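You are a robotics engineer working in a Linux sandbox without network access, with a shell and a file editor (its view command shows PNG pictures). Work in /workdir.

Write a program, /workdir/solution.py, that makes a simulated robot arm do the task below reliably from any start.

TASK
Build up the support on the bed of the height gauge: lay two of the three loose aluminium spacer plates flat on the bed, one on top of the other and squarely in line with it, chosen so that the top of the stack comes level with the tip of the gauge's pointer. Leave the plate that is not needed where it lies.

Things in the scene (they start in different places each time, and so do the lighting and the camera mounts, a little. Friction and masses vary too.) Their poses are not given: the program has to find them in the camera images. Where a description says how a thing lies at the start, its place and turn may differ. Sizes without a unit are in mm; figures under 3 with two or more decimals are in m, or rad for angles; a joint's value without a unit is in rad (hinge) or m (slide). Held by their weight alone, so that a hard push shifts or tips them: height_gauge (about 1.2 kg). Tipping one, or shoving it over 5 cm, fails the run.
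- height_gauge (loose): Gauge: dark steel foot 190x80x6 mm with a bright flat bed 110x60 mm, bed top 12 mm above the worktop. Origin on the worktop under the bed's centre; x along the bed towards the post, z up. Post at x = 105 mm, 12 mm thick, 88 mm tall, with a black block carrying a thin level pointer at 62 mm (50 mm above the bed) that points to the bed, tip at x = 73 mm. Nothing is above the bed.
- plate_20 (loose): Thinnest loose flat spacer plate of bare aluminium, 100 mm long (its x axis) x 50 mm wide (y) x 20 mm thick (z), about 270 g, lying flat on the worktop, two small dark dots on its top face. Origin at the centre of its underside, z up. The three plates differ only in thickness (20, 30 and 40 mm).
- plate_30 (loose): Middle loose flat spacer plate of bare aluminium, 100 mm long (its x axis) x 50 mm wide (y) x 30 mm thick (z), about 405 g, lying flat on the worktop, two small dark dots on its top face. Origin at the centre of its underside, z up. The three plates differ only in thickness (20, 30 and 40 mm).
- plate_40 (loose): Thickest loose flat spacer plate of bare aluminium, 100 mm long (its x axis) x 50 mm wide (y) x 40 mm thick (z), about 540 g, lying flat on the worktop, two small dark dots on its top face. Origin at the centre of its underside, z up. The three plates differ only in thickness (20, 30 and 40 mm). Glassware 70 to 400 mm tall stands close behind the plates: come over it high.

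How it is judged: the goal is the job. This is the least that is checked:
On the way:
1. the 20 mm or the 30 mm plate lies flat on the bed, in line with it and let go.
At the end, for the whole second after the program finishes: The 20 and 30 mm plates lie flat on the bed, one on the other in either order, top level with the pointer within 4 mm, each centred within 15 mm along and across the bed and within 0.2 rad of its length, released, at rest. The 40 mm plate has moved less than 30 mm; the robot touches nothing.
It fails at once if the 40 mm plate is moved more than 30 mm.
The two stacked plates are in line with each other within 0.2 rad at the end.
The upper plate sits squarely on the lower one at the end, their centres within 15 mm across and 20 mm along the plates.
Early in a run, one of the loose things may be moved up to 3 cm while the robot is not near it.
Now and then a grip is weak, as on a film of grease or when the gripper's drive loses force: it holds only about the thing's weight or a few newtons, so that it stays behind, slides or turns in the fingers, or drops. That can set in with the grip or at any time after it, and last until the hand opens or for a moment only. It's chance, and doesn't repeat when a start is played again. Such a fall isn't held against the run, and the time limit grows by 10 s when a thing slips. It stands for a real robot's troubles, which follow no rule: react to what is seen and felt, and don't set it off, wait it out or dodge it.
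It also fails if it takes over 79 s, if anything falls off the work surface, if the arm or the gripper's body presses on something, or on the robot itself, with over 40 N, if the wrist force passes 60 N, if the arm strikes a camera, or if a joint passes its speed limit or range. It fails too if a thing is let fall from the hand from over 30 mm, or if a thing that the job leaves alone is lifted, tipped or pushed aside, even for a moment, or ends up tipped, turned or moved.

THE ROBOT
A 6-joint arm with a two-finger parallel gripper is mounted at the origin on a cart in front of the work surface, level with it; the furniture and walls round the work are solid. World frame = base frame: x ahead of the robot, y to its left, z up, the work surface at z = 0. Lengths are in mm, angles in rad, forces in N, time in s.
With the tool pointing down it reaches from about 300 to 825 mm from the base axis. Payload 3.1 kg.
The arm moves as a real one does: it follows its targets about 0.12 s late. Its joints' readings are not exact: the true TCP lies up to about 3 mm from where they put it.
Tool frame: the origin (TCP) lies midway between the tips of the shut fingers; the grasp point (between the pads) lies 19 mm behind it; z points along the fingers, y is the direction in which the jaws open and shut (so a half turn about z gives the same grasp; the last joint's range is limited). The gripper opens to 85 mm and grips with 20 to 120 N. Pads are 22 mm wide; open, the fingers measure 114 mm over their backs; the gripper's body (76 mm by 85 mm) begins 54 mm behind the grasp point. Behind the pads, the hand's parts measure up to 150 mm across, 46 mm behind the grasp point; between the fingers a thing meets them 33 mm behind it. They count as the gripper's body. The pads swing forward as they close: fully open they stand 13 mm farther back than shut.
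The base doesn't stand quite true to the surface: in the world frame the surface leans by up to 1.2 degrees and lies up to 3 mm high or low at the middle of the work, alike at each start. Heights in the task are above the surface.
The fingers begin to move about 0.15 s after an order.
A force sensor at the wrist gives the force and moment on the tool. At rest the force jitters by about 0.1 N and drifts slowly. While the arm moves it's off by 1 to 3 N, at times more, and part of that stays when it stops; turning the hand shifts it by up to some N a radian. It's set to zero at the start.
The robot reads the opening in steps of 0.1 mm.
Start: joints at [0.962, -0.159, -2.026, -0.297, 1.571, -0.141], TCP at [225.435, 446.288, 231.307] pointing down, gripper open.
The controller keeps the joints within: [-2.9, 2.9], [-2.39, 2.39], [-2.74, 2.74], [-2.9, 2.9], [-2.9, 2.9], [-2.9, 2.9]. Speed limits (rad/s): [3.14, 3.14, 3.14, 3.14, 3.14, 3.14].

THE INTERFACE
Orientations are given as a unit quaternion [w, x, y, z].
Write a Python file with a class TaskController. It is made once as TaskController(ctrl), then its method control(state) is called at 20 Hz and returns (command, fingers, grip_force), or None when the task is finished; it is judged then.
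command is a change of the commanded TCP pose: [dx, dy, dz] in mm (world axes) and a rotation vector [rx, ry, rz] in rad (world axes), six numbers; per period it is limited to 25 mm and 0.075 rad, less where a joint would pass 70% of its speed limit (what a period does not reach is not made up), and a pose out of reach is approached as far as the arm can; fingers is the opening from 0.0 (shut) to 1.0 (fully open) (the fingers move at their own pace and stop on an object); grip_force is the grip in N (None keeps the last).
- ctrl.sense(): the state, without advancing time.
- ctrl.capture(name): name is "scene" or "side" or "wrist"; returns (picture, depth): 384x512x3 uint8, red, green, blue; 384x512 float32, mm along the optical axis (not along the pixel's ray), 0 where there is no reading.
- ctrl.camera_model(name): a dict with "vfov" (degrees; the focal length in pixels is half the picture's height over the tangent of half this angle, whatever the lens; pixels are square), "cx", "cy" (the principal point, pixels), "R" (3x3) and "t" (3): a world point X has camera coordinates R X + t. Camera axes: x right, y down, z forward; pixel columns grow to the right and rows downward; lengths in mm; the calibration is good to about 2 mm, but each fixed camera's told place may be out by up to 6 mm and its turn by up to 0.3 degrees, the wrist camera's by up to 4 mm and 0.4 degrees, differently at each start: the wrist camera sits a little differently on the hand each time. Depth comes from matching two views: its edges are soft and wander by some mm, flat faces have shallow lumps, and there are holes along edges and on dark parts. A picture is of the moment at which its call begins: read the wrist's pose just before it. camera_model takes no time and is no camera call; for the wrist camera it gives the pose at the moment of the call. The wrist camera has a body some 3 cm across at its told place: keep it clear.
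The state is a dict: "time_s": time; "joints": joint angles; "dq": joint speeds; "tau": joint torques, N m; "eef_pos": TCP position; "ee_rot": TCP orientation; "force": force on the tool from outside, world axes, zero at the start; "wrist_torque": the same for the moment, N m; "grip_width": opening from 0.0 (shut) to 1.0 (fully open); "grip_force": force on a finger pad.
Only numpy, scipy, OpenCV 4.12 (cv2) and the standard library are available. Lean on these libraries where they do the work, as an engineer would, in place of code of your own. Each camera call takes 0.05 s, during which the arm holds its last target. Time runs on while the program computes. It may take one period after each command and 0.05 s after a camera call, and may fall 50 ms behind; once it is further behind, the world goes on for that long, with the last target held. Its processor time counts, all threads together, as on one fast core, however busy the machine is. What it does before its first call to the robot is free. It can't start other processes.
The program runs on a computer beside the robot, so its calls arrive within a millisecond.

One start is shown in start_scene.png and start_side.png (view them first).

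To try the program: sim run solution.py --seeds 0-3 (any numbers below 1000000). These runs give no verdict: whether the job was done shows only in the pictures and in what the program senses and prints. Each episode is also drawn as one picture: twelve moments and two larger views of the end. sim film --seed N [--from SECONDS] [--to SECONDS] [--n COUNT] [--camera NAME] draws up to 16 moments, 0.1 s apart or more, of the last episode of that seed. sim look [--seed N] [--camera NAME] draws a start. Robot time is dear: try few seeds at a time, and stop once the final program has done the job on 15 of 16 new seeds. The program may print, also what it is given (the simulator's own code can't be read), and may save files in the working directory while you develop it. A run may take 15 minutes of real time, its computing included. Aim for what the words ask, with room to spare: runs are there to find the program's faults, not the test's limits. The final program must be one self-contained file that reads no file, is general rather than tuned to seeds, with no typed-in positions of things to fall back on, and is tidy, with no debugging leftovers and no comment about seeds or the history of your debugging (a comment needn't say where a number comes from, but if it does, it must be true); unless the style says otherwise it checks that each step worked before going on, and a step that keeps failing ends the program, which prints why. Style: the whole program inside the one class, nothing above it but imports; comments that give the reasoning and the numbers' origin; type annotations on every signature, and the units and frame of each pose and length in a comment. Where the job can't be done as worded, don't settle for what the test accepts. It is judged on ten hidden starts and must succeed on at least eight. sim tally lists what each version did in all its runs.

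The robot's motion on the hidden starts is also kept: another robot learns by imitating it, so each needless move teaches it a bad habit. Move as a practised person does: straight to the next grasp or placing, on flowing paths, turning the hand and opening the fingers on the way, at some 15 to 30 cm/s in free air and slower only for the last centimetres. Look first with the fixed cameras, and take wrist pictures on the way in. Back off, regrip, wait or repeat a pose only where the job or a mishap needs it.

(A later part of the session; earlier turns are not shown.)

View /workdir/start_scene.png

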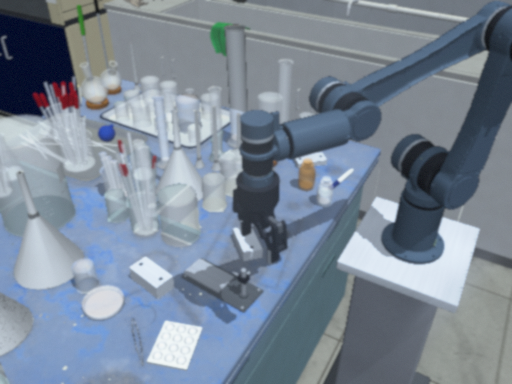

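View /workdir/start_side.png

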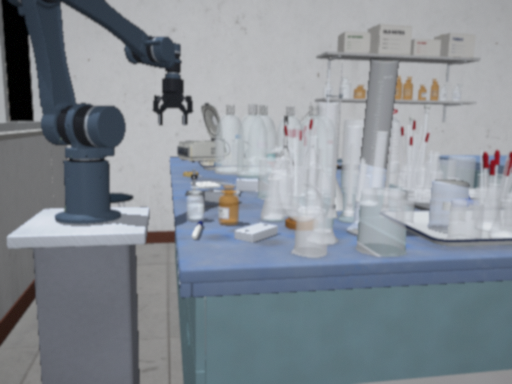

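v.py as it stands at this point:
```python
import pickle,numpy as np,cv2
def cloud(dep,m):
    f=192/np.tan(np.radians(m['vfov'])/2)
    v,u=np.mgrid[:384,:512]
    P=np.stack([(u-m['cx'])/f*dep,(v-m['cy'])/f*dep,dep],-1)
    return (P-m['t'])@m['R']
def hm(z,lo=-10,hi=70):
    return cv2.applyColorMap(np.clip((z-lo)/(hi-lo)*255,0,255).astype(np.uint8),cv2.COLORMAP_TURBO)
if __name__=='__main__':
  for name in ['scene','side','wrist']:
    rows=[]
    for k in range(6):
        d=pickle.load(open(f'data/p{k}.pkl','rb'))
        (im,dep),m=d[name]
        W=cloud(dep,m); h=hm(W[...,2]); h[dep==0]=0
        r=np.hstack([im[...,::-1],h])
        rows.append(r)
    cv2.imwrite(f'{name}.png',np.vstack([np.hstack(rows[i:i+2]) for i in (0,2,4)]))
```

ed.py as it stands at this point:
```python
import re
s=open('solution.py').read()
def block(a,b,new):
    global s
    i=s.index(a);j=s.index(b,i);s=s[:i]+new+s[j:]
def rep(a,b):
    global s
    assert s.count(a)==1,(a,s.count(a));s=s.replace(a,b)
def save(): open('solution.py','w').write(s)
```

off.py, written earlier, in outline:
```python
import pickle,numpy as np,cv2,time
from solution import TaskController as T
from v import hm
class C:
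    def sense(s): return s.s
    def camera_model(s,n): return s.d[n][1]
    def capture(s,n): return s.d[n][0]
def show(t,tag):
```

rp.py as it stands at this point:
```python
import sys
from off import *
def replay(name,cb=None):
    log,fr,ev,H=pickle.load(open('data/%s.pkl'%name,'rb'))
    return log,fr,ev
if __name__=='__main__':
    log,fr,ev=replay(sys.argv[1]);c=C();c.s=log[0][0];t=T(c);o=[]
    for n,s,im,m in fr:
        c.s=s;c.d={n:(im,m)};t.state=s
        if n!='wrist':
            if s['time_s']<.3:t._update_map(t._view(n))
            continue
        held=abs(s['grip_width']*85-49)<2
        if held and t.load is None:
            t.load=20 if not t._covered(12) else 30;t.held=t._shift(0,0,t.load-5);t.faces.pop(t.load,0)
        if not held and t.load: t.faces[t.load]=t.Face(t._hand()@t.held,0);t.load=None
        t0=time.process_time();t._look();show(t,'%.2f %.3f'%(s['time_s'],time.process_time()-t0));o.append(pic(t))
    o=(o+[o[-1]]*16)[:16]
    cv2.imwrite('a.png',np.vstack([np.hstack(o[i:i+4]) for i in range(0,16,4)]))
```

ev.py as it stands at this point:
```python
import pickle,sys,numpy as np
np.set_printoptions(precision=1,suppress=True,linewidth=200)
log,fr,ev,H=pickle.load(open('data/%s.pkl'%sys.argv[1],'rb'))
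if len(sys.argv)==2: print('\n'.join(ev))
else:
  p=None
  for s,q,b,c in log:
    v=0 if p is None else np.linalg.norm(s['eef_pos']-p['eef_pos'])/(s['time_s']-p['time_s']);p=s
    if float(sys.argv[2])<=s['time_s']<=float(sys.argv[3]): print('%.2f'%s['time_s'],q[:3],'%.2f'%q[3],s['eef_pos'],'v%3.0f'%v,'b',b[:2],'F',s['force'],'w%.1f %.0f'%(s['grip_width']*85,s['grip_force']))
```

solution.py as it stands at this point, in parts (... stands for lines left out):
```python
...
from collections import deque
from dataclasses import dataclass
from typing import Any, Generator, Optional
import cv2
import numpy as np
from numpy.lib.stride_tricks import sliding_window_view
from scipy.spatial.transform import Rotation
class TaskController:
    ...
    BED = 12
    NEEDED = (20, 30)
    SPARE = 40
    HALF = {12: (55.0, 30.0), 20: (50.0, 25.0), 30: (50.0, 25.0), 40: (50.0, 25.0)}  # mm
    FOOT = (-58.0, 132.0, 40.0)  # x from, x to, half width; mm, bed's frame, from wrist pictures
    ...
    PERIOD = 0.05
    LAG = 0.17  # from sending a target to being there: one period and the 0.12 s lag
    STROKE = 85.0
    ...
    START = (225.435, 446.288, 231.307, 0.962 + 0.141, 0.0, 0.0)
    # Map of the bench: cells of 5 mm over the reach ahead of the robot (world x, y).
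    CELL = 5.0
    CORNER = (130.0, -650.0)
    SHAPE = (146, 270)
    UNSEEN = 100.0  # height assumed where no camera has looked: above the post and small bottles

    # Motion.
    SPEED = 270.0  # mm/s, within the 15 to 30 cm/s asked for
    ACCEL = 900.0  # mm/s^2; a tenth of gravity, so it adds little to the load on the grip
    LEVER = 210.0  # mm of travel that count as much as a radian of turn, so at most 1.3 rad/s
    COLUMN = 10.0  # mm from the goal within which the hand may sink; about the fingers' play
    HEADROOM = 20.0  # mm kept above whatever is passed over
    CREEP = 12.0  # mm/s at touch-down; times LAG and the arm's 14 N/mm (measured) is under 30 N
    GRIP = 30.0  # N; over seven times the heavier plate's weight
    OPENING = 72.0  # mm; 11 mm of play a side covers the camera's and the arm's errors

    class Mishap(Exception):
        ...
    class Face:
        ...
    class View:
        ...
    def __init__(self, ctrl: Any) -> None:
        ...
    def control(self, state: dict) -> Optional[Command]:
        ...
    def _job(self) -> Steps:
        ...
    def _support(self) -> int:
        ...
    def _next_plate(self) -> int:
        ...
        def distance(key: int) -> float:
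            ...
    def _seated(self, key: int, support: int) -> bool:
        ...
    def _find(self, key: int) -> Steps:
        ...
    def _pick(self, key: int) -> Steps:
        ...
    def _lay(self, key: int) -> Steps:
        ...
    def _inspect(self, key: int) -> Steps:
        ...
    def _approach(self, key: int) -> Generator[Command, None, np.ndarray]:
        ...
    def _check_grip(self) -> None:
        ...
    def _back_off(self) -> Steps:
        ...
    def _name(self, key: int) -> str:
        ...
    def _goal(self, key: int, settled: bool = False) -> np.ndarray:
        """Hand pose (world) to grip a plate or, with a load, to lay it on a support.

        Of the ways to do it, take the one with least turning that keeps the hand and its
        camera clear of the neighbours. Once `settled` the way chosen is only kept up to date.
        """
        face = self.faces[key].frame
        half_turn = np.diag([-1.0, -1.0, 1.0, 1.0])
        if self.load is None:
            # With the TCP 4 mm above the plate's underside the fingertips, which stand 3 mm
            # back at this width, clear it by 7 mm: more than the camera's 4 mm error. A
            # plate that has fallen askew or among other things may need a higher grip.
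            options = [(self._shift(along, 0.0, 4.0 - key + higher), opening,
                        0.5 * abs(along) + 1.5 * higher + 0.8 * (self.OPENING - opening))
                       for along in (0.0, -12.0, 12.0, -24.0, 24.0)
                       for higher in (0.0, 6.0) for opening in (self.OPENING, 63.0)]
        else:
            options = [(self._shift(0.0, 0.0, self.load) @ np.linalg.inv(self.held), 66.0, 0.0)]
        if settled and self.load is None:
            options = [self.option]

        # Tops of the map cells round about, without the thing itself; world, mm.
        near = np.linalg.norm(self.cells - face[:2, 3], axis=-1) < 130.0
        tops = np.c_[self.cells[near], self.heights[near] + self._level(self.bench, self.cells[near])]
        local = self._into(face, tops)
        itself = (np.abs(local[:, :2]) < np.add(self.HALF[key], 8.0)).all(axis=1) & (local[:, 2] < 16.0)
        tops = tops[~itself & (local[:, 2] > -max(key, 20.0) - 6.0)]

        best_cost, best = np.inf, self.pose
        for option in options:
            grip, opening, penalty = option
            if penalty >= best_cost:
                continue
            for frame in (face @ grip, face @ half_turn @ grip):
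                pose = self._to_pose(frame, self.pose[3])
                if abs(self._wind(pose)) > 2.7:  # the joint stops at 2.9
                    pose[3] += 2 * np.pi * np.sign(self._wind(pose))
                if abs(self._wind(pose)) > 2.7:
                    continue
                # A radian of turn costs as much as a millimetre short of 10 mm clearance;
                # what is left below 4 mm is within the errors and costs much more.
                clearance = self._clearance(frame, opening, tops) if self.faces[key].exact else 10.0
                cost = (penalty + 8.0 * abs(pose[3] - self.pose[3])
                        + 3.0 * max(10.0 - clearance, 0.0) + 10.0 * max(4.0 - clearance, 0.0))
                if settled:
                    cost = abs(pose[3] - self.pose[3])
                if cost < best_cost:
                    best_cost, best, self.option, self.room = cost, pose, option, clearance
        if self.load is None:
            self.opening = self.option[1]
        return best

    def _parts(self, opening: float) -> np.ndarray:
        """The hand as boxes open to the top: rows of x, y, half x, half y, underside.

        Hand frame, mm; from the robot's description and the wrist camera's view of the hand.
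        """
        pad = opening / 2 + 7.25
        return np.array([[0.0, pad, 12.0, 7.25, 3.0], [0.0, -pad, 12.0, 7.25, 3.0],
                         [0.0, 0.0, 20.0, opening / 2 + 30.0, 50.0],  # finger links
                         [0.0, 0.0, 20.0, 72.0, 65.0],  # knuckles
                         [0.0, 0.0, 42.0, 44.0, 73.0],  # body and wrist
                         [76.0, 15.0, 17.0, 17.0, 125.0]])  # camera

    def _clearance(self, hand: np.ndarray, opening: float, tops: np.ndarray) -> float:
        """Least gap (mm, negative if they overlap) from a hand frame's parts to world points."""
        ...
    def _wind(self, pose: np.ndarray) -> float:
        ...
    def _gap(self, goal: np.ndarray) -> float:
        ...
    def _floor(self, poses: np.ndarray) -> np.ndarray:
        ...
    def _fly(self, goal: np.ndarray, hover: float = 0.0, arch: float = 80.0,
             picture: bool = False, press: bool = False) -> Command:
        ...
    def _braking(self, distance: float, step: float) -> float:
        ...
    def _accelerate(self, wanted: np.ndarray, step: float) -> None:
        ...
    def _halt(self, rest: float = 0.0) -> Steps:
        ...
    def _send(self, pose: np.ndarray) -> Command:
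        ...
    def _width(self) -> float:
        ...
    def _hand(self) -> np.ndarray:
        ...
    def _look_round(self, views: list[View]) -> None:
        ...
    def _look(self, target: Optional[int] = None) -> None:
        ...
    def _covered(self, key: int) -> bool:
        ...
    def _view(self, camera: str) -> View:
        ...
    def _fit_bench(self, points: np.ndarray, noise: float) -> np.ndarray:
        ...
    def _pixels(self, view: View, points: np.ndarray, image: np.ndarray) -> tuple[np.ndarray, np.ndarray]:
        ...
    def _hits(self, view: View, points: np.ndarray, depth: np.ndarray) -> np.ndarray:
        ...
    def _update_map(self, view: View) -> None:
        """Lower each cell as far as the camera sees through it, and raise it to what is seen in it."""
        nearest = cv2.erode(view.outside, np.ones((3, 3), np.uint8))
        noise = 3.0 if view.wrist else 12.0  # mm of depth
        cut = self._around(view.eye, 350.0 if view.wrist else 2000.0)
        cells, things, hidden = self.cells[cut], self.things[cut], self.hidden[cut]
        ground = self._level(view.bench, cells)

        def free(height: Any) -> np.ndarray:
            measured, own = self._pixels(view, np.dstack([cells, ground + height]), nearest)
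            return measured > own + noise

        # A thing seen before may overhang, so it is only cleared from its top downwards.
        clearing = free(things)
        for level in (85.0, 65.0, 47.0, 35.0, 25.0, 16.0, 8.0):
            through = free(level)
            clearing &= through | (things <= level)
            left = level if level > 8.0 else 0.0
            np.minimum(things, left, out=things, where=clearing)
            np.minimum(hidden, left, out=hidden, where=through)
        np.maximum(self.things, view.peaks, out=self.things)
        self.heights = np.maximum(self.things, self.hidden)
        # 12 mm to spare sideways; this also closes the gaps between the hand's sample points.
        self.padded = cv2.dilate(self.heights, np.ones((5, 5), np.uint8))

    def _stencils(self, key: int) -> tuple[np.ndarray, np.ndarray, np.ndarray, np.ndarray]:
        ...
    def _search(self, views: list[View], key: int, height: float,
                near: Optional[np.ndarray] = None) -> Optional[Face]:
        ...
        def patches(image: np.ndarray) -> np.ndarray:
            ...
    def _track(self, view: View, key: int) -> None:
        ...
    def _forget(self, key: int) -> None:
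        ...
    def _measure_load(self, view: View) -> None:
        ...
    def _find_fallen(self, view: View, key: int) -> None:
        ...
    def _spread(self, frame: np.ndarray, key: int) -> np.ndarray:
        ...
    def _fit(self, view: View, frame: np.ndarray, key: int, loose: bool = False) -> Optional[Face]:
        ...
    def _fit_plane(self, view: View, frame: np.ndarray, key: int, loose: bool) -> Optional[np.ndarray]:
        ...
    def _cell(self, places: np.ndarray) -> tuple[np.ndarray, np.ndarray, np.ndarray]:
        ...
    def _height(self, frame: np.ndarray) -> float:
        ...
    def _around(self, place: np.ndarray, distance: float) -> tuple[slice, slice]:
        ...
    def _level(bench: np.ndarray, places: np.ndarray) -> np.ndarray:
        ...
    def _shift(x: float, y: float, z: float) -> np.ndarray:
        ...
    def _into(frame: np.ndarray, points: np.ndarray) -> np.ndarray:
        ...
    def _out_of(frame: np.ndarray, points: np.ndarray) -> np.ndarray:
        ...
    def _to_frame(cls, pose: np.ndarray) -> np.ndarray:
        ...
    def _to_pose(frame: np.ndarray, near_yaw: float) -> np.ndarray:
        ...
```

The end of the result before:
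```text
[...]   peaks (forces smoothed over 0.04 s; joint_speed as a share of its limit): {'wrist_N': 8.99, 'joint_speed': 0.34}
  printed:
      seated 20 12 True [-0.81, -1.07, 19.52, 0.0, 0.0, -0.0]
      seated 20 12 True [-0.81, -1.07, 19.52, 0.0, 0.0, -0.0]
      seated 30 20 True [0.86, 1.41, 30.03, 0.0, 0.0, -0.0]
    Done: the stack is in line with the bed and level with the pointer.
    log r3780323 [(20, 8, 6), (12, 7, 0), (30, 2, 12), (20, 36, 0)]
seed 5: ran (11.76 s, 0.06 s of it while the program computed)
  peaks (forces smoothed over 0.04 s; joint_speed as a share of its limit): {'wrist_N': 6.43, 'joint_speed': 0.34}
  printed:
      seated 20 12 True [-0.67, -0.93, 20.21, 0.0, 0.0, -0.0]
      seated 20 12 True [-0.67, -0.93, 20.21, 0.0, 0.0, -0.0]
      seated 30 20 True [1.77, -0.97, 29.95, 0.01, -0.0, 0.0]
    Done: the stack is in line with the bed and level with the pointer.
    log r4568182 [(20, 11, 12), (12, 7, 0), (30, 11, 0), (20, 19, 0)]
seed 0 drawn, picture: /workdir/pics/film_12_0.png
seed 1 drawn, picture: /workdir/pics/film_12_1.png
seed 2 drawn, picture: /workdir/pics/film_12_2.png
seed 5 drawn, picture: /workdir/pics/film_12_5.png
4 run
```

```bash
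cd /workdir; for r in r8355604 r9188061 r3780323 r4568182; do echo $r; python3 ev.py $r | sed 's/@\(\[[^]]*\]\).*/@\1/' ; done
cat > pl.py <<'E'
import pickle,sys,numpy as np,cv2
from v import hm
o=[]
for r in sys.argv[1:]:
    log,fr,ev,H=pickle.load(open('data/%s.pkl'%r,'rb'))
    P=np.array([s['eef_pos'] for s,*_ in log]);t=np.array([s['time_s'] for s,*_ in log]);w=np.array([s['grip_width']*85 for s,*_ in log])
    A=cv2.resize(hm(H[:110,40:250],0,160),None,fx=3,fy=3,interpolation=0)
    B=np.zeros((330,630,3),np.uint8);Cc=np.zeros((330,700,3),np.uint8)
    v=np.r_[0,np.linalg.norm(np.diff(P,axis=0),axis=1)/np.diff(t)]
    for i in range(1,len(P)):
        col=(0,0,255) if w[i]<52 else (255,255,255)
        f=lambda p:(int((p[1]+450)*.6+1),int((p[0]-130)*.6+1));cv2.line(A,f(P[i-1]),f(P[i]),col)
        f=lambda p:(int((p[1]+450)*.6),int(300-p[2]*.6));cv2.line(B,f(P[i-1]),f(P[i]),col)
        k=690/max(t[-1],14)
        cv2.line(Cc,(int(t[i-1]*k),int(325-v[i-1]*.8)),(int(t[i]*k),int(325-v[i]*.8)),col)
        cv2.line(Cc,(int(t[i-1]*k),int(325-P[i-1,2])),(int(t[i]*k),int(325-P[i,2])),(0,255,0))
    o.append(np.hstack([A,B,Cc]))
cv2.imwrite('a.png',np.vstack(o))
E
python3 pl.py r8355604 r9188061 r3780323 r4568182
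```

View /workdir/a.png

```text
r8355604
0.10 look(None) 68ms @[220. 445. 226.]
     goal [393.31, 214.42, 6.96, -0.07, 0.01, 0.02] room -9.2 open 72 pen 12.0
0.75 look(20) 34ms @[281. 366. 180.]
     goal [391.2, 213.47, 7.42, -0.07, 0.02, 0.01] room 2.0 open 72 pen 12.0
1.15 look(20) 50ms @[346. 278. 126.]
     goal [413.92, 210.71, 7.66, -0.06, 0.02, 0.01] room 11.2 open 72 pen 0.0
1.60 look(20) 37ms @[406. 211.  53.]
     goal [412.88, 209.13, 7.73, -0.06, 0.01, 0.01] room 11.3 open 72 pen 0.0
     goal [403.58, 396.97, 24.54, -0.23, 0.01, 0.01] room 7.9 open 66 pen 0.0
3.05 look(12) 44ms @[407. 290. 101.]
     goal [403.9, 398.69, 24.31, -0.23, 0.02, 0.01] room 23.2 open 66 pen 0.0
3.45 look(12) 50ms @[399. 385.  70.]
     goal [404.38, 398.25, 24.33, -0.21, 0.02, 0.01] room 24.2 open 66 pen 0.0
4.45 look(20) 27ms @[404. 399.  23.]
     goal [349.61, -224.65, 1.65, -1.31, 0.01, 0.02] room 10.0 open 72 pen 0.0
6.30 look(30) 40ms @[376.  17. 122.]
     goal [349.61, -224.65, 1.65, -1.31, 0.01, 0.02] room 10.0 open 72 pen 0.0
6.70 look(30) 57ms @[360. -94. 121.]
     goal [356.68, -196.82, 4.87, -1.41, 0.01, 0.01] room 11.1 open 72 pen 12.0
7.30 look(30) 52ms @[ 358. -204.   65.]
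     goal [355.0, -197.0, 4.53, -1.41, 0.01, 0.01] room 11.3 open 72 pen 12.0
     goal [383.71, 402.0, 45.43, -0.22, 0.02, -0.0] room 40.1 open 66 pen 0.0
10.50 look(20) 44ms @[375. 305. 121.]
     goal [383.93, 404.11, 46.79, -0.23, 0.01, -0.0] room 38.3 open 66 pen 0.0
10.90 look(20) 45ms @[379. 393.  90.]
     goal [383.79, 403.98, 46.85, -0.23, 0.01, -0.0] room 38.7 open 66 pen 0.0
12.65 look(30) 35ms @[382. 403. 124.]
r9188061
0.10 look(None) 66ms @[220. 445. 226.]
     goal [310.36, 356.04, 11.49, 2.58, 0.01, 0.01] room -0.0 open 72 pen 6.0
0.80 look(30) 59ms @[253. 414. 182.]
     goal [300.2, 360.14, 11.74, 2.59, 0.01, 0.01] room 1.4 open 72 pen 0.0
1.25 look(30) 58ms @[281. 382. 121.]
     goal [310.34, 352.5, 11.15, 2.58, 0.01, 0.01] room 8.7 open 72 pen 6.0
1.60 look(30) 31ms @[310. 353.  63.]
     goal [310.62, 351.19, 10.64, 2.58, 0.01, 0.01] room 11.1 open 72 pen 6.0
     goal [407.97, 122.34, 21.33, 0.24, 0.01, 0.02] room 10.0 open 66 pen 0.0
3.70 look(12) 48ms @[357. 239. 129.]
     goal [406.42, 115.96, 22.23, 0.22, 0.01, 0.01] room -19.9 open 66 pen 0.0
4.25 look(12) 53ms @[386. 168. 129.]
     goal [406.22, 115.43, 21.78, 0.28, 0.01, 0.01] room -16.7 open 66 pen 0.0
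4.95 look(12) 44ms @[405. 118.  71.]
     goal [406.68, 115.52, 21.79, 0.27, 0.01, 0.01] room -15.9 open 66 pen 0.0
6.05 look(30) 25ms @[405. 115.  26.]
     goal [383.75, 440.39, 10.68, -1.29, 0.01, 0.01] room 9.3 open 72 pen 0.0
7.10 look(20) 54ms @[398. 232.  99.]
     goal [380.1, 401.58, 10.71, -1.3, 0.01, 0.01] room 11.2 open 72 pen 12.0
7.55 look(20) 43ms @[389. 331.  89.]
     goal [384.32, 401.96, 10.32, -1.29, 0.01, 0.01] room 11.2 open 72 pen 12.0
7.90 look(20) 36ms @[383. 391.  55.]
     goal [385.1, 401.8, 9.88, -1.29, 0.01, 0.01] room 11.1 open 72 pen 12.0
     goal [447.78, 130.03, 48.8, 0.26, 0.01, 0.01] room 13.2 open 66 pen 0.0
9.90 look(30) 92ms @[433. 210. 131.]
     goal [449.7, 127.73, 48.92, 0.26, 0.01, 0.01] room 12.1 open 66 pen 0.0
10.25 look(30) 45ms @[450. 141. 106.]
     goal [447.72, 125.98, 48.96, 0.21, 0.01, 0.01] room 11.5 open 66 pen 0.0
11.95 look(20) 32ms @[446. 126. 120.]
r3780323
0.10 look(None) 148ms @[220. 445. 226.]
     goal [430.87, 425.74, 11.33, 0.36, 0.01, 0.01] room 2.4 open 72 pen 6.0
0.71 look(20) 44ms @[291. 438. 181.]
     goal [440.77, 428.42, 10.47, 0.37, 0.01, 0.01] room 11.1 open 72 pen 0.0
1.16 look(20) 62ms @[398. 428. 101.]
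     goal [452.08, 432.31, 8.92, 0.36, 0.01, 0.01] room 8.8 open 72 pen 6.0
1.41 look(20) 46ms @[441. 427.  57.]
     goal [452.05, 431.79, 8.26, 0.36, 0.01, 0.01] room 8.4 open 72 pen 6.0
     goal [428.26, 336.85, 19.98, -0.18, 0.01, 0.01] room 8.3 open 66 pen 0.0
2.66 look(12) 29ms @[447. 408.  95.]
     goal [428.09, 337.56, 20.37, -0.19, 0.01, 0.01] room 7.4 open 66 pen 0.0
3.01 look(12) 39ms @[434. 347.  75.]
     goal [427.17, 338.06, 20.39, -0.21, 0.01, 0.01] room 6.8 open 66 pen 0.0
4.01 look(20) 49ms @[426. 339.  19.]
     goal [434.83, -229.72, 4.34, -0.79, 0.01, 0.01] room 10.0 open 72 pen 0.0
5.71 look(30) 75ms @[433.  16. 194.]
     goal [418.33, -205.19, 4.96, -0.81, 0.0, 0.01] room -1.9 open 72 pen 12.0
6.16 look(30) 37ms @[ 426. -104.  154.]
     goal [416.99, -205.75, 4.09, -0.81, 0.0, 0.01] room 1.2 open 72 pen 12.0
6.71 look(30) 38ms @[ 417. -208.   64.]
     goal [416.08, -206.17, 2.67, -0.81, 0.0, 0.01] room 2.1 open 72 pen 12.0
     goal [392.73, 340.37, 42.35, -0.19, 0.0, 0.01] room 31.6 open 66 pen 0.0
9.76 look(20) 30ms @[391. 246. 117.]
     goal [395.38, 344.03, 43.09, -0.21, 0.0, 0.0] room 37.0 open 66 pen 0.0
10.16 look(20) 26ms @[389. 333.  84.]
     goal [395.77, 344.85, 43.12, -0.23, 0.0, 0.0] room 36.0 open 66 pen 0.0
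11.86 look(30) 24ms @[394. 344. 123.]
r4568182
0.10 look(None) 72ms @[220. 445. 226.]
     goal [442.45, 407.05, 5.7, 0.55, 0.01, 0.01] room 1.1 open 72 pen 0.0
0.76 look(20) 109ms @[303. 431. 175.]
     goal [421.69, 393.1, 5.62, 0.55, 0.01, 0.01] room 11.2 open 72 pen 12.0
1.36 look(20) 28ms @[417. 389.  54.]
     goal [421.03, 390.73, 5.31, 0.55, 0.01, 0.01] room 11.4 open 72 pen 12.0
     goal [401.47, 120.83, 16.09, 0.13, 0.01, 0.01] room 10.0 open 66 pen 0.0
2.71 look(12) 74ms @[414. 336. 112.]
     goal [419.64, 106.14, 15.61, 0.1, 0.01, 0.0] room -2.9 open 66 pen 0.0
3.21 look(12) 39ms @[416. 201. 122.]
     goal [419.18, 105.93, 15.93, 0.1, 0.01, 0.01] room 6.8 open 66 pen 0.0
3.91 look(12) 35ms @[420. 107.  65.]
     goal [418.69, 106.06, 15.93, 0.1, 0.01, 0.0] room 6.9 open 66 pen 0.0
4.81 look(20) 18ms @[418. 106.  16.]
     goal [382.98, 267.89, 4.35, 1.36, 0.01, 0.01] room 8.5 open 72 pen 0.0
5.86 look(30) 21ms @[403. 164.  97.]
     goal [383.86, 269.54, 4.66, 1.36, 0.01, 0.01] room 11.5 open 72 pen 0.0
6.26 look(30) 26ms @[390. 229.  81.]
     goal [383.6, 271.71, 4.84, 1.37, 0.01, 0.01] room 11.4 open 72 pen 0.0
6.51 look(30) 40ms @[383. 262.  55.]
     goal [383.02, 272.88, 4.92, 1.36, 0.01, 0.01] room 11.4 open 72 pen 0.0
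     goal [443.04, 110.52, 36.33, 0.14, 0.01, 0.01] room 19.4 open 66 pen 0.0
8.31 look(20) 33ms @[417. 179. 114.]
     goal [444.35, 111.76, 36.04, 0.1, 0.01, 0.01] room 18.4 open 66 pen 0.0
8.76 look(20) 38ms @[442. 116.  83.]
     goal [444.55, 110.91, 36.05, 0.12, 0.01, 0.01] room 18.7 open 66 pen 0.0
10.41 look(30) 38ms @[442. 113. 117.]
```

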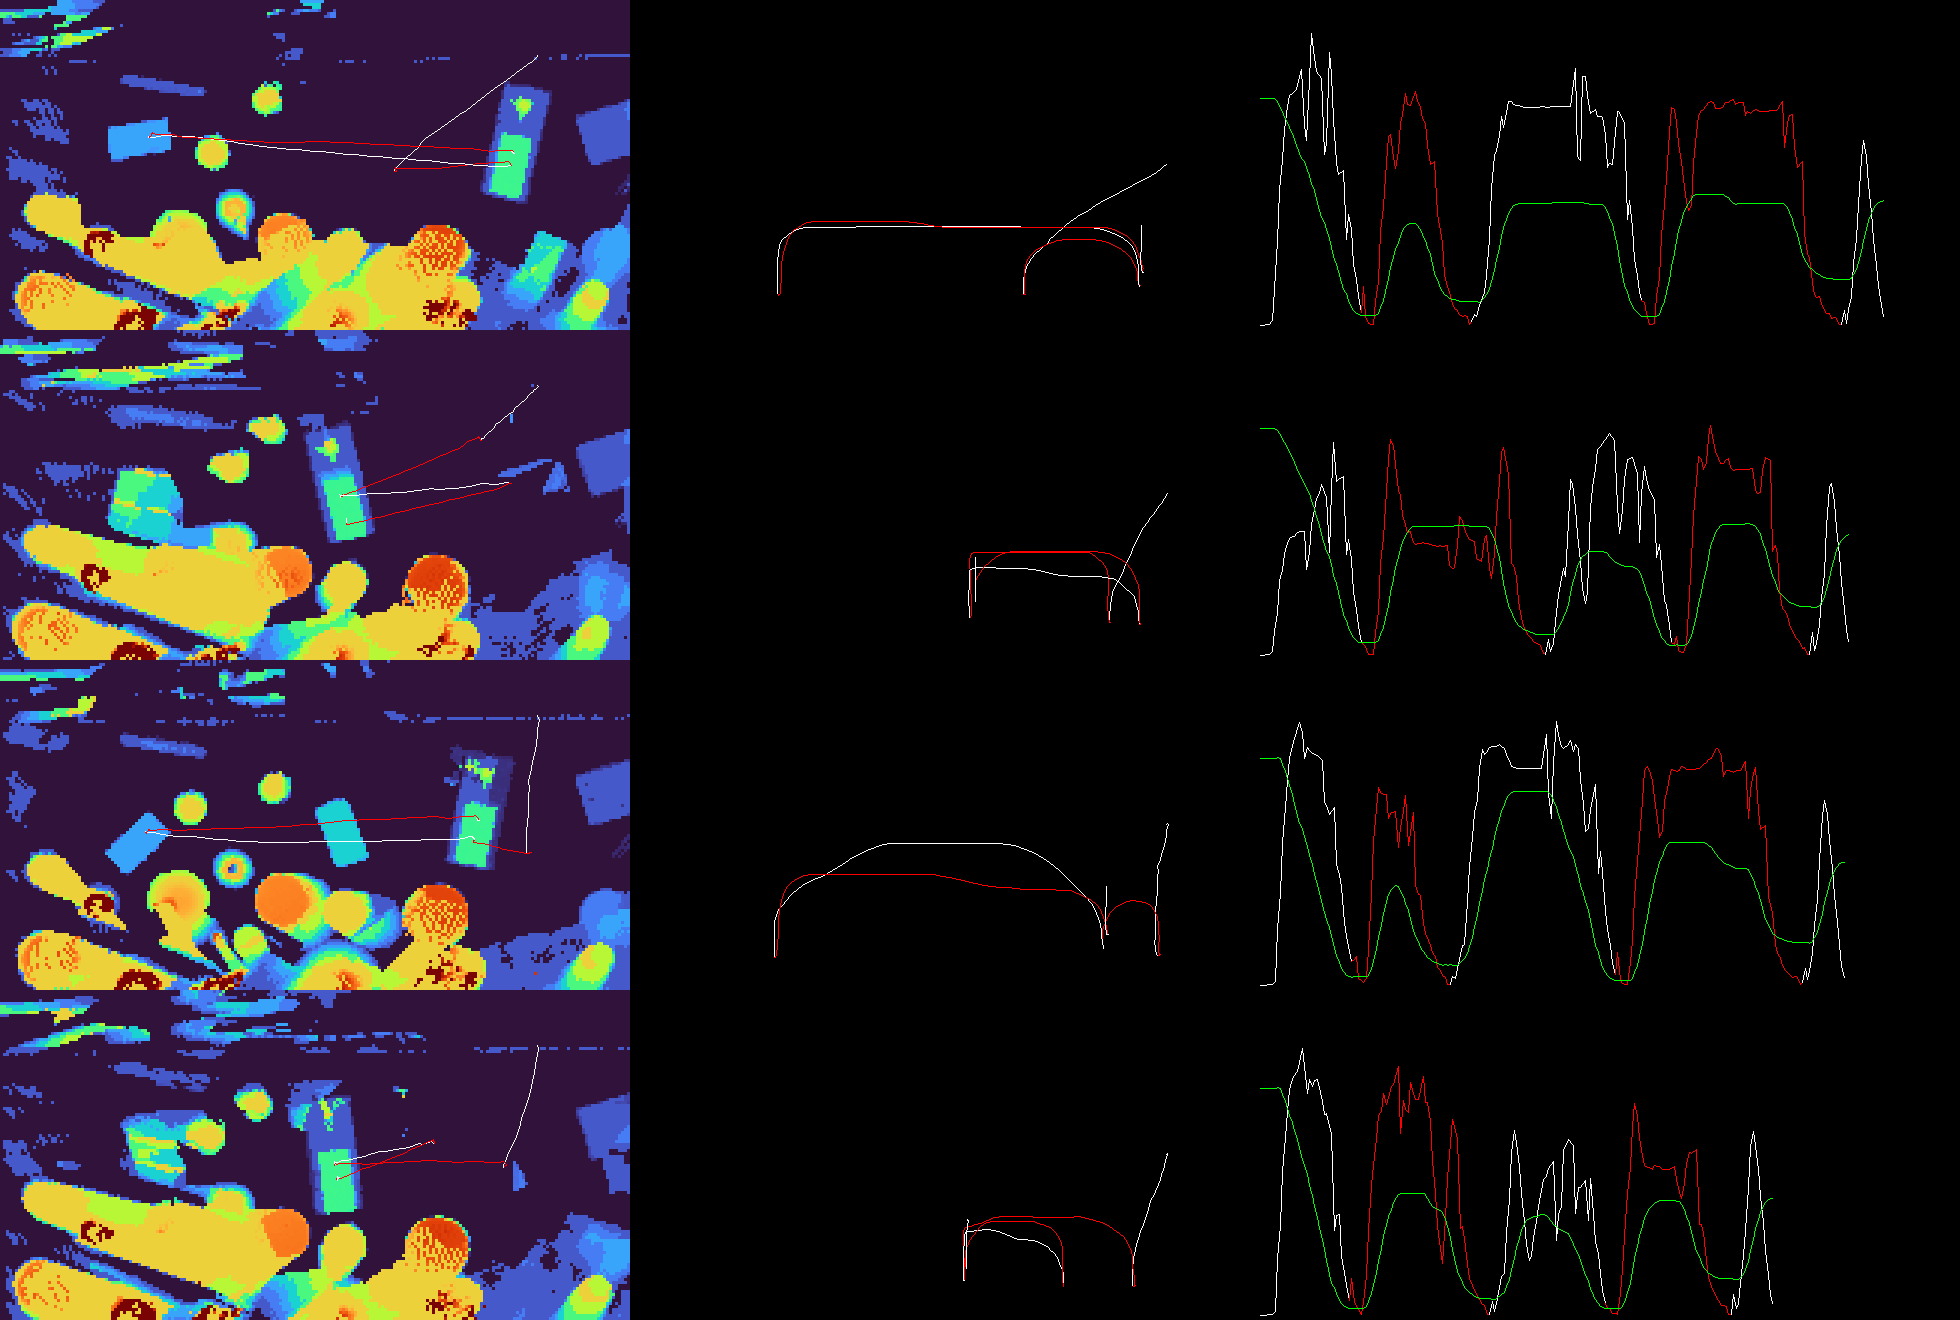

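```bash
cd /workdir; cat > e4.py <<'E'
import ed
from ed import block,rep
rep('''        np.maximum(self.things, view.peaks, out=self.things)
''','''        # The fixed cameras smear low things by a finger's width; those are left to `hidden`.
        np.maximum(self.things, view.peaks * (view.wrist | (view.peaks > 55.0)), out=self.things)
''')
rep("self.heights[near] + self._level","self.things[near] + self._level")
block("        best_cost, best = np.inf, self.pose","    def _parts(",'''        best_cost, best = np.inf, self.pose
        onward = self.faces.get(self._support()) if self.load is None else None
        for option in options:
            grip, opening, penalty = option
            if penalty >= best_cost:
                continue
            for pose in self._both_ways(face, grip, self.pose[3]):
                turn = abs(pose[3] - self.pose[3])
                if onward is not None and not settled:  # the turn to the support counts too
                    turn += min(abs(then[3] - pose[3]) for then in self._both_ways(onward.frame, np.eye(4), pose[3]))
                cost = penalty + 8.0 * turn
                clearance = self._clearance(self._to_frame(pose), opening, tops)
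                if self.faces[key].exact and not settled:
                    # 9 mm of clearance is ample; less than 4 mm is within the errors.
                    cost += 2.0 * max(9.0 - clearance, 0.0) + 10.0 * max(4.0 - clearance, 0.0)
                if cost < best_cost:
                    best_cost, best, self.option, self.room = cost, pose, option, clearance
        if self.load is None:
            self.opening = self.option[1]
        return best

    def _both_ways(self, face: np.ndarray, grip: np.ndarray, near_yaw: float) -> list[np.ndarray]:
        """Hand poses (world) for a hand frame `grip` on a face taken from either end, within the last joint's range."""
        poses = []
        for end in (np.eye(4), np.diag([-1.0, -1.0, 1.0, 1.0])):
            pose = self._to_pose(face @ end @ grip, near_yaw)
            if abs(self._wind(pose)) > np.pi:
                pose[3] += 2 * np.pi * np.sign(self._wind(pose))
            if abs(self._wind(pose)) < 2.7:  # the joint stops at 2.9
                poses.append(pose)
        return poses

''')
rep('''        half_turn = np.diag([-1.0, -1.0, 1.0, 1.0])
''','')
rep("0.5 * abs(along) + 1.5 * higher + 0.8 * (self.OPENING - opening))","0.7 * abs(along) + 1.5 * higher + 0.8 * (self.OPENING - opening))")
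rep("(0.0, -12.0, 12.0, -24.0, 24.0)","(0.0, -10.0, 10.0, -20.0, 20.0)")
rep("SPEED = 270.0","SPEED = 255.0")
rep("LEVER = 210.0","LEVER = 200.0")
ed.save()
E
python3 e4.py
cat > rp.py <<'E'
import sys
from off import *
for name in sys.argv[1:]:
    print(name)
    log,fr,ev,H=pickle.load(open('data/%s.pkl'%name,'rb'));c=C();c.s=log[0][0];t=T(c);o=[]
    tg=[e.split('look(')[1].split(')')[0] for e in ev if 'look(' in e]
    order=[int(x) for x in tg if x in('20','30')];first=order[0]
    for n,s,im,m in fr:
        c.s=s;c.d={n:(im,m)};t.state=s
        if n!='wrist':
            if s['time_s']<.3:t._update_map(t._view(n))
            continue
        k=tg.pop(0);k=None if k=='None' else int(k)
        t.pose=[q for ss,q,*_ in log if ss['time_s']<=s['time_s']+1e-6][-1].copy()
        held=abs(s['grip_width']*85-49)<2
        if held and t.load is None:
            t.load=first if not t.stack else 50-first;t.held=t._shift(0,0,t.load-5);t.faces.pop(t.load,0)
        rel=False
        if not held and t.load: t.faces[t.load]=t.Face(t._hand()@t.held,0);t.stack.append(t.load);t.load=None;rel=True
        t._look(k)
        if k in t.faces and not rel:
            g=t._goal(k)
            near=np.linalg.norm(t.cells-g[:2],axis=-1)<130
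            print('  %.2f'%s['time_s'],k,t.faces[k].exact,np.round(g,2),'room %.1f open %d pen %.1f'%(t.room,t.option[1],t.option[2]))
E
OMP_NUM_THREADS=1 python3 rp.py r8355604 r9188061 r3780323 r4568182 r2458582
```

```text
r8355604
  0.75 20 True [415.21 211.7   13.08  -0.07   0.02   0.01] room 12.1 open 72 pen 9.0
  1.15 20 True [413.92 210.71   7.66  -0.06   0.02   0.01] room 11.2 open 72 pen 0.0
  1.60 20 True [412.88 209.13   7.73  -0.06   0.01   0.01] room 11.3 open 72 pen 0.0
  3.05 12 True [404.02 398.56  24.31  -0.23   0.02   0.01] room 23.2 open 66 pen 0.0
  3.45 12 True [404.34 398.25  24.33  -0.21   0.02   0.01] room 24.1 open 66 pen 0.0
  6.70 30 True [ 360.47 -220.52    4.64   -1.41    0.01    0.01] room 11.1 open 72 pen 0.0
  7.30 30 True [ 358.86 -220.69    4.35   -1.41    0.01    0.01] room 11.3 open 72 pen 0.0
  10.50 20 True [401.81 398.34  43.52  -0.21   0.02   0.01] room 34.0 open 66 pen 0.0
  10.90 20 True [401.81 398.34  43.52  -0.21   0.02   0.01] room 7.1 open 66 pen 0.0
r9188061
  0.80 30 True [300.2  360.14  11.74   2.59   0.01   0.01] room 8.9 open 72 pen 0.0
  1.25 30 True [300.2  358.91  11.3    2.58   0.01   0.01] room 11.0 open 72 pen 0.0
  1.60 30 True [300.46 357.57  10.77   2.58   0.01   0.01] room 11.1 open 72 pen 0.0
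  3.70 12 True [406.93 116.03  22.23   0.22   0.01   0.01] room 23.6 open 66 pen 0.0
  4.25 12 True [406.07 115.47  21.77   0.27   0.01   0.01] room 23.6 open 66 pen 0.0
  4.95 12 True [406.7  115.49  21.79   0.26   0.01   0.01] room 24.0 open 66 pen 0.0
  7.10 20 True [379.05 405.44  10.77  -1.3    0.01   0.01] room 11.2 open 72 pen 14.0
  7.55 20 True [383.23 405.81  10.38  -1.29   0.01   0.01] room 11.2 open 72 pen 14.0
  7.90 20 True [378.54 424.88  10.21  -1.29   0.01   0.01] room 11.1 open 72 pen 0.0
r3780323
  0.71 20 True [440.77 428.42  10.47   0.37   0.01   0.01] room 11.1 open 72 pen 0.0
  1.16 20 True [450.21 431.6    8.92   0.36   0.01   0.01] room 8.3 open 72 pen 7.0
  1.41 20 True [440.86 427.52  14.31   0.36   0.01   0.01] room 9.5 open 72 pen 9.0
  2.66 12 True [428.11 337.73  20.41  -0.19   0.01   0.01] room 7.2 open 66 pen 0.0
  3.01 12 True [427.23 338.06  20.39  -0.21   0.01   0.01] room 6.8 open 66 pen 0.0
  5.71 30 True [ 421.01 -208.06    4.94   -0.81    0.      0.01] room 0.2 open 72 pen 14.0
  6.16 30 True [ 419.71 -208.69    4.05   -0.81    0.      0.01] room -0.1 open 72 pen 14.0
  6.71 30 True [ 418.8  -209.08    2.62   -0.81    0.      0.01] room -0.1 open 72 pen 14.0
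  9.76 20 True [416.93 339.27  41.33  -0.21   0.01   0.01] room 32.7 open 66 pen 0.0
  10.16 20 True [416.93 339.27  41.33  -0.21   0.01   0.01] room 10.8 open 66 pen 0.0
r4568182
  0.76 20 True [442.21 405.57  11.58   0.55   0.01   0.01] room 12.9 open 72 pen 9.0
  1.36 20 True [441.52 403.23   5.27   0.55   0.01   0.01] room 11.4 open 72 pen 0.0
  2.71 12 True [443.06 107.69  15.23   0.11   0.01   0.01] room 11.2 open 66 pen 0.0
  3.21 12 True [442.3  107.08  15.54   0.11   0.01   0.01] room 11.2 open 66 pen 0.0
  3.91 12 True [442.3  107.08  15.54   0.11   0.01   0.01] room 11.2 open 66 pen 0.0
  5.86 30 True [383.85 269.57   4.67   1.36   0.01   0.01] room 11.5 open 72 pen 0.0
  6.26 30 True [383.63 271.78   4.84   1.36   0.01   0.01] room 11.4 open 72 pen 0.0
  6.51 30 True [383.02 272.88   4.94   1.36   0.01   0.01] room 11.5 open 72 pen 0.0
  8.31 20 True [444.24 111.85  36.03   0.09   0.01   0.01] room 18.0 open 66 pen 0.0
  8.76 20 True [444.7  110.94  36.01   0.12   0.01   0.01] room 18.6 open 66 pen 0.0
r2458582
  0.78 20 True [463.86 444.18  15.16   1.1    0.01   0.01] room 10.8 open 72 pen 9.0
  1.18 20 True [463.75 443.13   9.07   1.11   0.01   0.01] room 11.3 open 72 pen 0.0
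  1.48 20 True [463.98 442.36   8.99   1.1    0.01   0.01] room 11.3 open 72 pen 0.0
  3.12 12 True [414.67 205.    19.53   0.06   0.01   0.  ] room 13.6 open 66 pen 0.0
  3.52 12 True [412.58 203.16  19.88   0.05   0.01   0.  ] room 14.5 open 66 pen 0.0
  4.12 12 True [412.56 202.16  19.93   0.05   0.01   0.  ] room 14.0 open 66 pen 0.0
  6.67 30 False [ 395.64 -287.69    4.29    1.43    0.01    0.01] room 12.1 open 72 pen 0.0
  7.08 30 False [ 395.64 -287.69    4.29    1.43    0.01    0.01] room 11.6 open 72 pen 0.0
  7.47 30 True [ 393.96 -287.4     3.58    1.42    0.      0.02] room 11.4 open 72 pen 0.0
  8.18 30 True [ 392.81 -287.57    2.97    1.41    0.      0.02] room 11.3 open 72 pen 0.0
  10.47 20 True [411.3  200.36  46.7    0.07   0.01   0.01] room 34.7 open 66 pen 0.0
  11.07 20 True [411.48 199.52  46.95   0.06   0.01   0.01] room 33.6 open 66 pen 0.0
  11.43 20 True [411.84 200.02  47.22   0.05   0.01   0.01] room 34.2 open 66 pen 0.0
  11.93 20 True [411.49 199.94  47.23   0.05   0.01   0.01] room 34.2 open 66 pen 0.0
```

```bash
cd /workdir; cat > e5.py <<'E'
import ed
from ed import block,rep
block("        itself = (np.abs","\n        best_cost, best",'''        beyond = (np.abs(local[:, :2]) - self.HALF[key]).max(axis=1)
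        # Its soft edges leave a skirt of false points, lower than itself and up to 16 mm wide.
        itself = (beyond < 8.0) & (local[:, 2] < 16.0) | (beyond < 16.0) & (local[:, 2] < -2.0)
        tops = tops[~itself]
''')
ed.save()
E
python3 e5.py
cat >> rp.py <<'E'
            if t.room<9 and t.load is None:
                near=np.linalg.norm(t.cells-g[:2],axis=-1)<130
                tops=np.c_[t.cells[near],t.things[near]+t._level(t.bench,t.cells[near])]
                for al in (0,-10,10,-20,20):
                  F=t._to_frame(t._both_ways(t.faces[k].frame,t._shift(al,0,4-k),g[3])[0])
                  L=t._into(F,tops);L=L[(abs(L[:,1])>41)|(abs(L[:,0]+al)>66)][:,None];P=t._parts(72)
                  d=np.maximum((np.abs(L[...,:2]-P[:,:2])-P[:,2:4]).max(-1),1.6*(P[:,4]-L[...,2]))
                  i,j=np.unravel_index(d.argmin(),d.shape);print('      ',al,np.round(t._to_pose(F,0)[3],2),d.min(0),L[i,0])
                cv2.imwrite('a.png',np.hstack([im[0][...,::-1],cv2.resize(hm(t.things[30:94,50:130],0,160),(480,384),interpolation=0)]))
E
OMP_NUM_THREADS=1 python3 rp.py r8355604 r9188061  r4568182 r3780323 | grep -v ' 66 '
```

View /workdir/a.png

```text
r8355604
  0.75 20 True [415.13 211.79   7.08  -0.07   0.02   0.01] room 11.2 open 72 pen 0.0
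  1.15 20 True [413.92 210.71   7.66  -0.06   0.02   0.01] room 11.2 open 72 pen 0.0
  1.60 20 True [412.88 209.13   7.73  -0.06   0.01   0.01] room 11.3 open 72 pen 0.0
  6.70 30 True [ 360.47 -220.52    4.64   -1.41    0.01    0.01] room 11.1 open 72 pen 0.0
  7.30 30 True [ 358.86 -220.69    4.35   -1.41    0.01    0.01] room 11.3 open 72 pen 0.0
r9188061
  0.80 30 True [300.2  360.14  11.74   2.59   0.01   0.01] room 11.3 open 72 pen 0.0
  1.25 30 True [300.2  358.91  11.3    2.58   0.01   0.01] room 11.0 open 72 pen 0.0
  1.60 30 True [300.46 357.57  10.77   2.58   0.01   0.01] room 11.1 open 72 pen 0.0
  7.10 20 True [379.05 405.44  10.77  -1.3    0.01   0.01] room 11.2 open 72 pen 14.0
  7.55 20 True [383.23 405.81  10.38  -1.29   0.01   0.01] room 11.2 open 72 pen 14.0
  7.90 20 True [378.54 424.88  10.21  -1.29   0.01   0.01] room 11.1 open 72 pen 0.0
r4568182
  0.76 20 True [442.15 405.63   5.58   0.55   0.01   0.01] room 11.3 open 72 pen 0.0
  1.36 20 True [441.52 403.23   5.27   0.55   0.01   0.01] room 11.4 open 72 pen 0.0
  5.86 30 True [383.85 269.57   4.67   1.36   0.01   0.01] room 11.5 open 72 pen 0.0
  6.26 30 True [383.63 271.78   4.84   1.36   0.01   0.01] room 11.4 open 72 pen 0.0
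  6.51 30 True [383.02 272.88   4.94   1.36   0.01   0.01] room 11.5 open 72 pen 0.0
r3780323
  0.71 20 True [440.77 428.42  10.47   0.37   0.01   0.01] room 11.1 open 72 pen 0.0
  1.16 20 True [450.21 431.6    8.92   0.36   0.01   0.01] room 8.3 open 72 pen 7.0
       0 0.36 [ 10.993   2.975  56.186  50.186  78.186 120.186] [-14.975 -51.039   1.906]
       -10 0.36 [ 10.993   1.409  56.186  50.186  78.186 120.186] [ -9.65  -49.261   2.12 ]
       10 0.36 [ 10.993   8.295  56.186  50.186  78.186 120.186] [-20.295 -52.831   0.363]
       -20 0.36 [ 10.993   1.075  56.186  50.186  78.186 120.186] [-10.775 -50.381   2.328]
       20 0.36 [ 10.993  10.73   56.186  50.186  78.186 120.186] [-22.73  -61.038   2.261]
  1.41 20 True [440.86 427.52  14.31   0.36   0.01   0.01] room 9.5 open 72 pen 9.0
  5.71 30 True [ 421.01 -208.06    4.94   -0.81    0.      0.01] room 0.2 open 72 pen 14.0
       0 -0.81 [10.9   10.9   -0.401 -2.979 21.599  1.636] [ 6.461 69.021 68.746]
       -10 -0.81 [10.9   10.9    0.128 -2.979 21.599 11.636] [16.461 69.021 68.746]
       10 -0.81 [ 7.053 10.9   -0.401 -2.979 21.599 -4.87 ] [ 88.13   21.199 222.734]
       -20 -0.81 [10.9   10.9    2.909  0.232 18.655 21.636] [15.671 72.232 78.286]
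       20 -0.81 [ -0.658  10.9    -0.401  -2.979  21.599 -11.784] [ 81.216  17.492 277.454]
  6.16 30 True [ 419.71 -208.69    4.05   -0.81    0.      0.01] room -0.1 open 72 pen 14.0
       0 -0.81 [10.955 10.955  0.749 -2.308 22.749  2.002] [17.692 66.827 76.885]
       -10 -0.81 [10.955 10.955  0.755 -2.037 22.749 12.002] [ 9.932 69.963 77.521]
       10 -0.81 [10.955 10.955  0.749 -5.173 22.749 -4.579] [ 7.692 66.827 76.885]
       -20 -0.81 [10.955 10.955  3.963 -0.068 18.045 22.002] [19.932 69.963 77.521]
       20 -0.81 [ 10.955  10.955   0.749  -5.173  22.749 -11.564] [ 81.436  17.919 277.414]
  6.71 30 True [ 418.8  -209.08    2.62   -0.81    0.      0.01] room -0.1 open 72 pen 14.0
       0 -0.81 [10.996 10.996 -1.887 -5.702 20.113  2.073] [14.298 64.231 72.714]
       -10 -0.81 [10.996 10.996 -1.887 -4.519 20.113 12.073] [13.601 67.481 72.683]
       10 -0.81 [10.996 10.996 -1.887 -7.769 20.113 -4.484] [ 4.298 64.231 72.714]
       -20 -0.81 [10.996 10.996  3.601 -0.084 17.807 22.073] [19.916 70.883 77.494]
       20 -0.81 [ 10.996  10.996  -1.887  -7.769  20.113 -11.491] [ 81.509  19.042 277.383]
```

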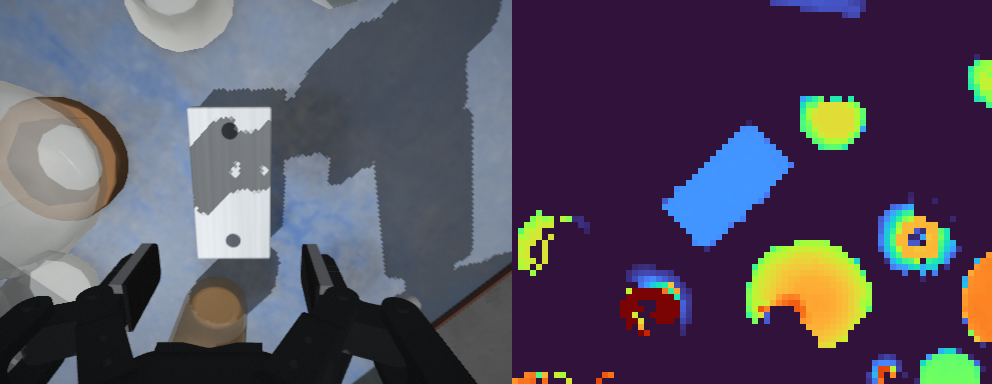

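```bash
cd /workdir; cat > e6.py <<'E'
import ed
from ed import block,rep
block("        return np.array([[0.0, pad,","                         [0.0, 0.0, 42.0",'''        return np.array([[0.0, pad, 12.0, 7.25, 5.0], [0.0, -pad, 12.0, 7.25, 5.0],  # pads
                         [0.0, 0.0, 17.0, opening / 2 + 32.0, 52.0],  # finger links
                         [0.0, 0.0, 17.0, opening / 10 + 61.0, 72.0],  # knuckles
''')
rep("(0.0, -10.0, 10.0, -20.0, 20.0)","(0.0, -10.0, 10.0, -20.0, 20.0, -30.0, 30.0)")
ed.save()
E
python3 e6.py; OMP_NUM_THREADS=1 python3 rp.py r3780323 | grep -v ' 66 '| grep room; cat solution.py wrap.txt > dev.py; sim run dev.py --seeds 6-11 | grep -v drawn
```

```text
  0.71 20 True [440.77 428.42  10.47   0.37   0.01   0.01] room 14.3 open 72 pen 0.0
  1.16 20 True [440.86 428.04   8.96   0.36   0.01   0.01] room 5.0 open 72 pen 0.0
  1.41 20 True [440.81 427.57   8.31   0.36   0.01   0.01] room 4.8 open 72 pen 0.0
  5.71 30 True [ 414.13 -200.8     5.04   -0.81    0.      0.01] room 7.3 open 72 pen 21.0
  6.16 30 True [ 412.8  -201.47    4.16   -0.81    0.      0.01] room 5.1 open 72 pen 21.0
  6.71 30 True [ 411.92 -201.82    2.74   -0.81    0.      0.01] room 6.0 open 72 pen 21.0
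seed 6: ran (14.73 s, 0.13 s of it while the program computed)
  peaks (forces smoothed over 0.04 s; joint_speed as a share of its limit): {'wrist_N': 8.84, 'joint_speed': 0.62}
  printed:
      seated 20 12 True [-0.09, -0.18, 20.12, 0.0, -0.0, 0.0]
      seated 20 12 True [-0.09, -0.18, 20.12, 0.0, -0.0, 0.0]
      seated 30 20 True [-0.54, -1.12, 29.62, -0.0, -0.0, 0.0]
    Done: the stack is in line with the bed and level with the pointer.
    log r8285842 [(20, 14, 0), (12, 36, 0), (30, 15, 0), (20, 49, 0)]
seed 7: ran (14.32 s, 0.12 s of it while the program computed)
  peaks (forces smoothed over 0.04 s; joint_speed as a share of its limit): {'wrist_N': 8.92, 'joint_speed': 0.57}
  printed:
      seated 20 12 True [1.0, 0.05, 19.96, -0.01, -0.0, 0.0]
      seated 20 12 True [1.0, 0.05, 19.96, -0.01, -0.0, 0.0]
      seated 30 20 True [-2.41, -1.22, 29.99, -0.02, -0.0, -0.0]
    Done: the stack is in line with the bed and level with the pointer.
    log r7308791 [(20, 13, 21), (12, 27, 0), (30, 0, 7), (20, 52, 0)]
seed 8: ran (16.67 s, 0.07 s of it while the program computed)
  peaks (forces smoothed over 0.04 s; joint_speed as a share of its limit): {'wrist_N': 8.77, 'joint_speed': 0.58}
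  printed:
      seated 20 12 True [0.22, -0.63, 19.56, -0.0, -0.0, -0.0]
      seated 20 12 True [0.22, -0.63, 19.56, -0.0, -0.0, -0.0]
      seated 30 20 True [-0.27, -1.93, 30.1, -0.0, -0.0, 0.0]
    Done: the stack is in line with the bed and level with the pointer.
    log r2900444 [(20, 14, 0), (12, 30, 0), (30, 14, 0), (20, 51, 0)]
seed 9: ran (15.2 s)
  peaks (forces smoothed over 0.04 s; joint_speed as a share of its limit): {'wrist_N': 6.91, 'joint_speed': 0.41}
  printed:
      seated 20 12 True [-1.04, 1.17, 19.17, 0.0, 0.0, -0.0]
      seated 20 12 True [-1.04, 1.17, 19.17, 0.0, 0.0, -0.0]
      seated 30 20 True [1.11, 0.53, 30.12, 0.01, 0.0, -0.0]
    Done: the stack is in line with the bed and level with the pointer.
    log r633807 [(20, 14, 0), (12, 20, 0), (30, 9, 7), (20, 41, 0)]
seed 10: ran (12.3 s)
  peaks (forces smoothed over 0.04 s; joint_speed as a share of its limit): {'wrist_N': 9.12, 'joint_speed': 0.47}
  printed:
      seated 20 12 True [-1.29, -0.1, 20.02, -0.02, 0.0, 0.0]
      seated 20 12 True [-1.29, -0.1, 20.02, -0.02, 0.0, 0.0]
      seated 30 20 True [-1.49, -0.83, 29.57, 0.02, -0.0, -0.0]
    Done: the stack is in line with the bed and level with the pointer.
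    log r3578706 [(20, 14, 0), (12, 34, 0), (30, 14, 0), (20, 44, 0)]
seed 11: ran (12.0 s)
  peaks (forces smoothed over 0.04 s; joint_speed as a share of its limit): {'wrist_N': 10.62, 'joint_speed': 0.35}
  printed:
      seated 30 12 True [-0.87, -1.55, 29.56, -0.02, 0.0, -0.0]
      seated 30 12 True [-0.87, -1.55, 29.56, -0.02, 0.0, -0.0]
      seated 20 30 True [0.39, 0.33, 20.01, -0.0, 0.0, 0.0]
    Done: the stack is in line with the bed and level with the pointer.
    log r1207063 [(30, 14, 0), (12, 26, 0), (20, 14, 0), (30, 37, 0)]
6 run
```

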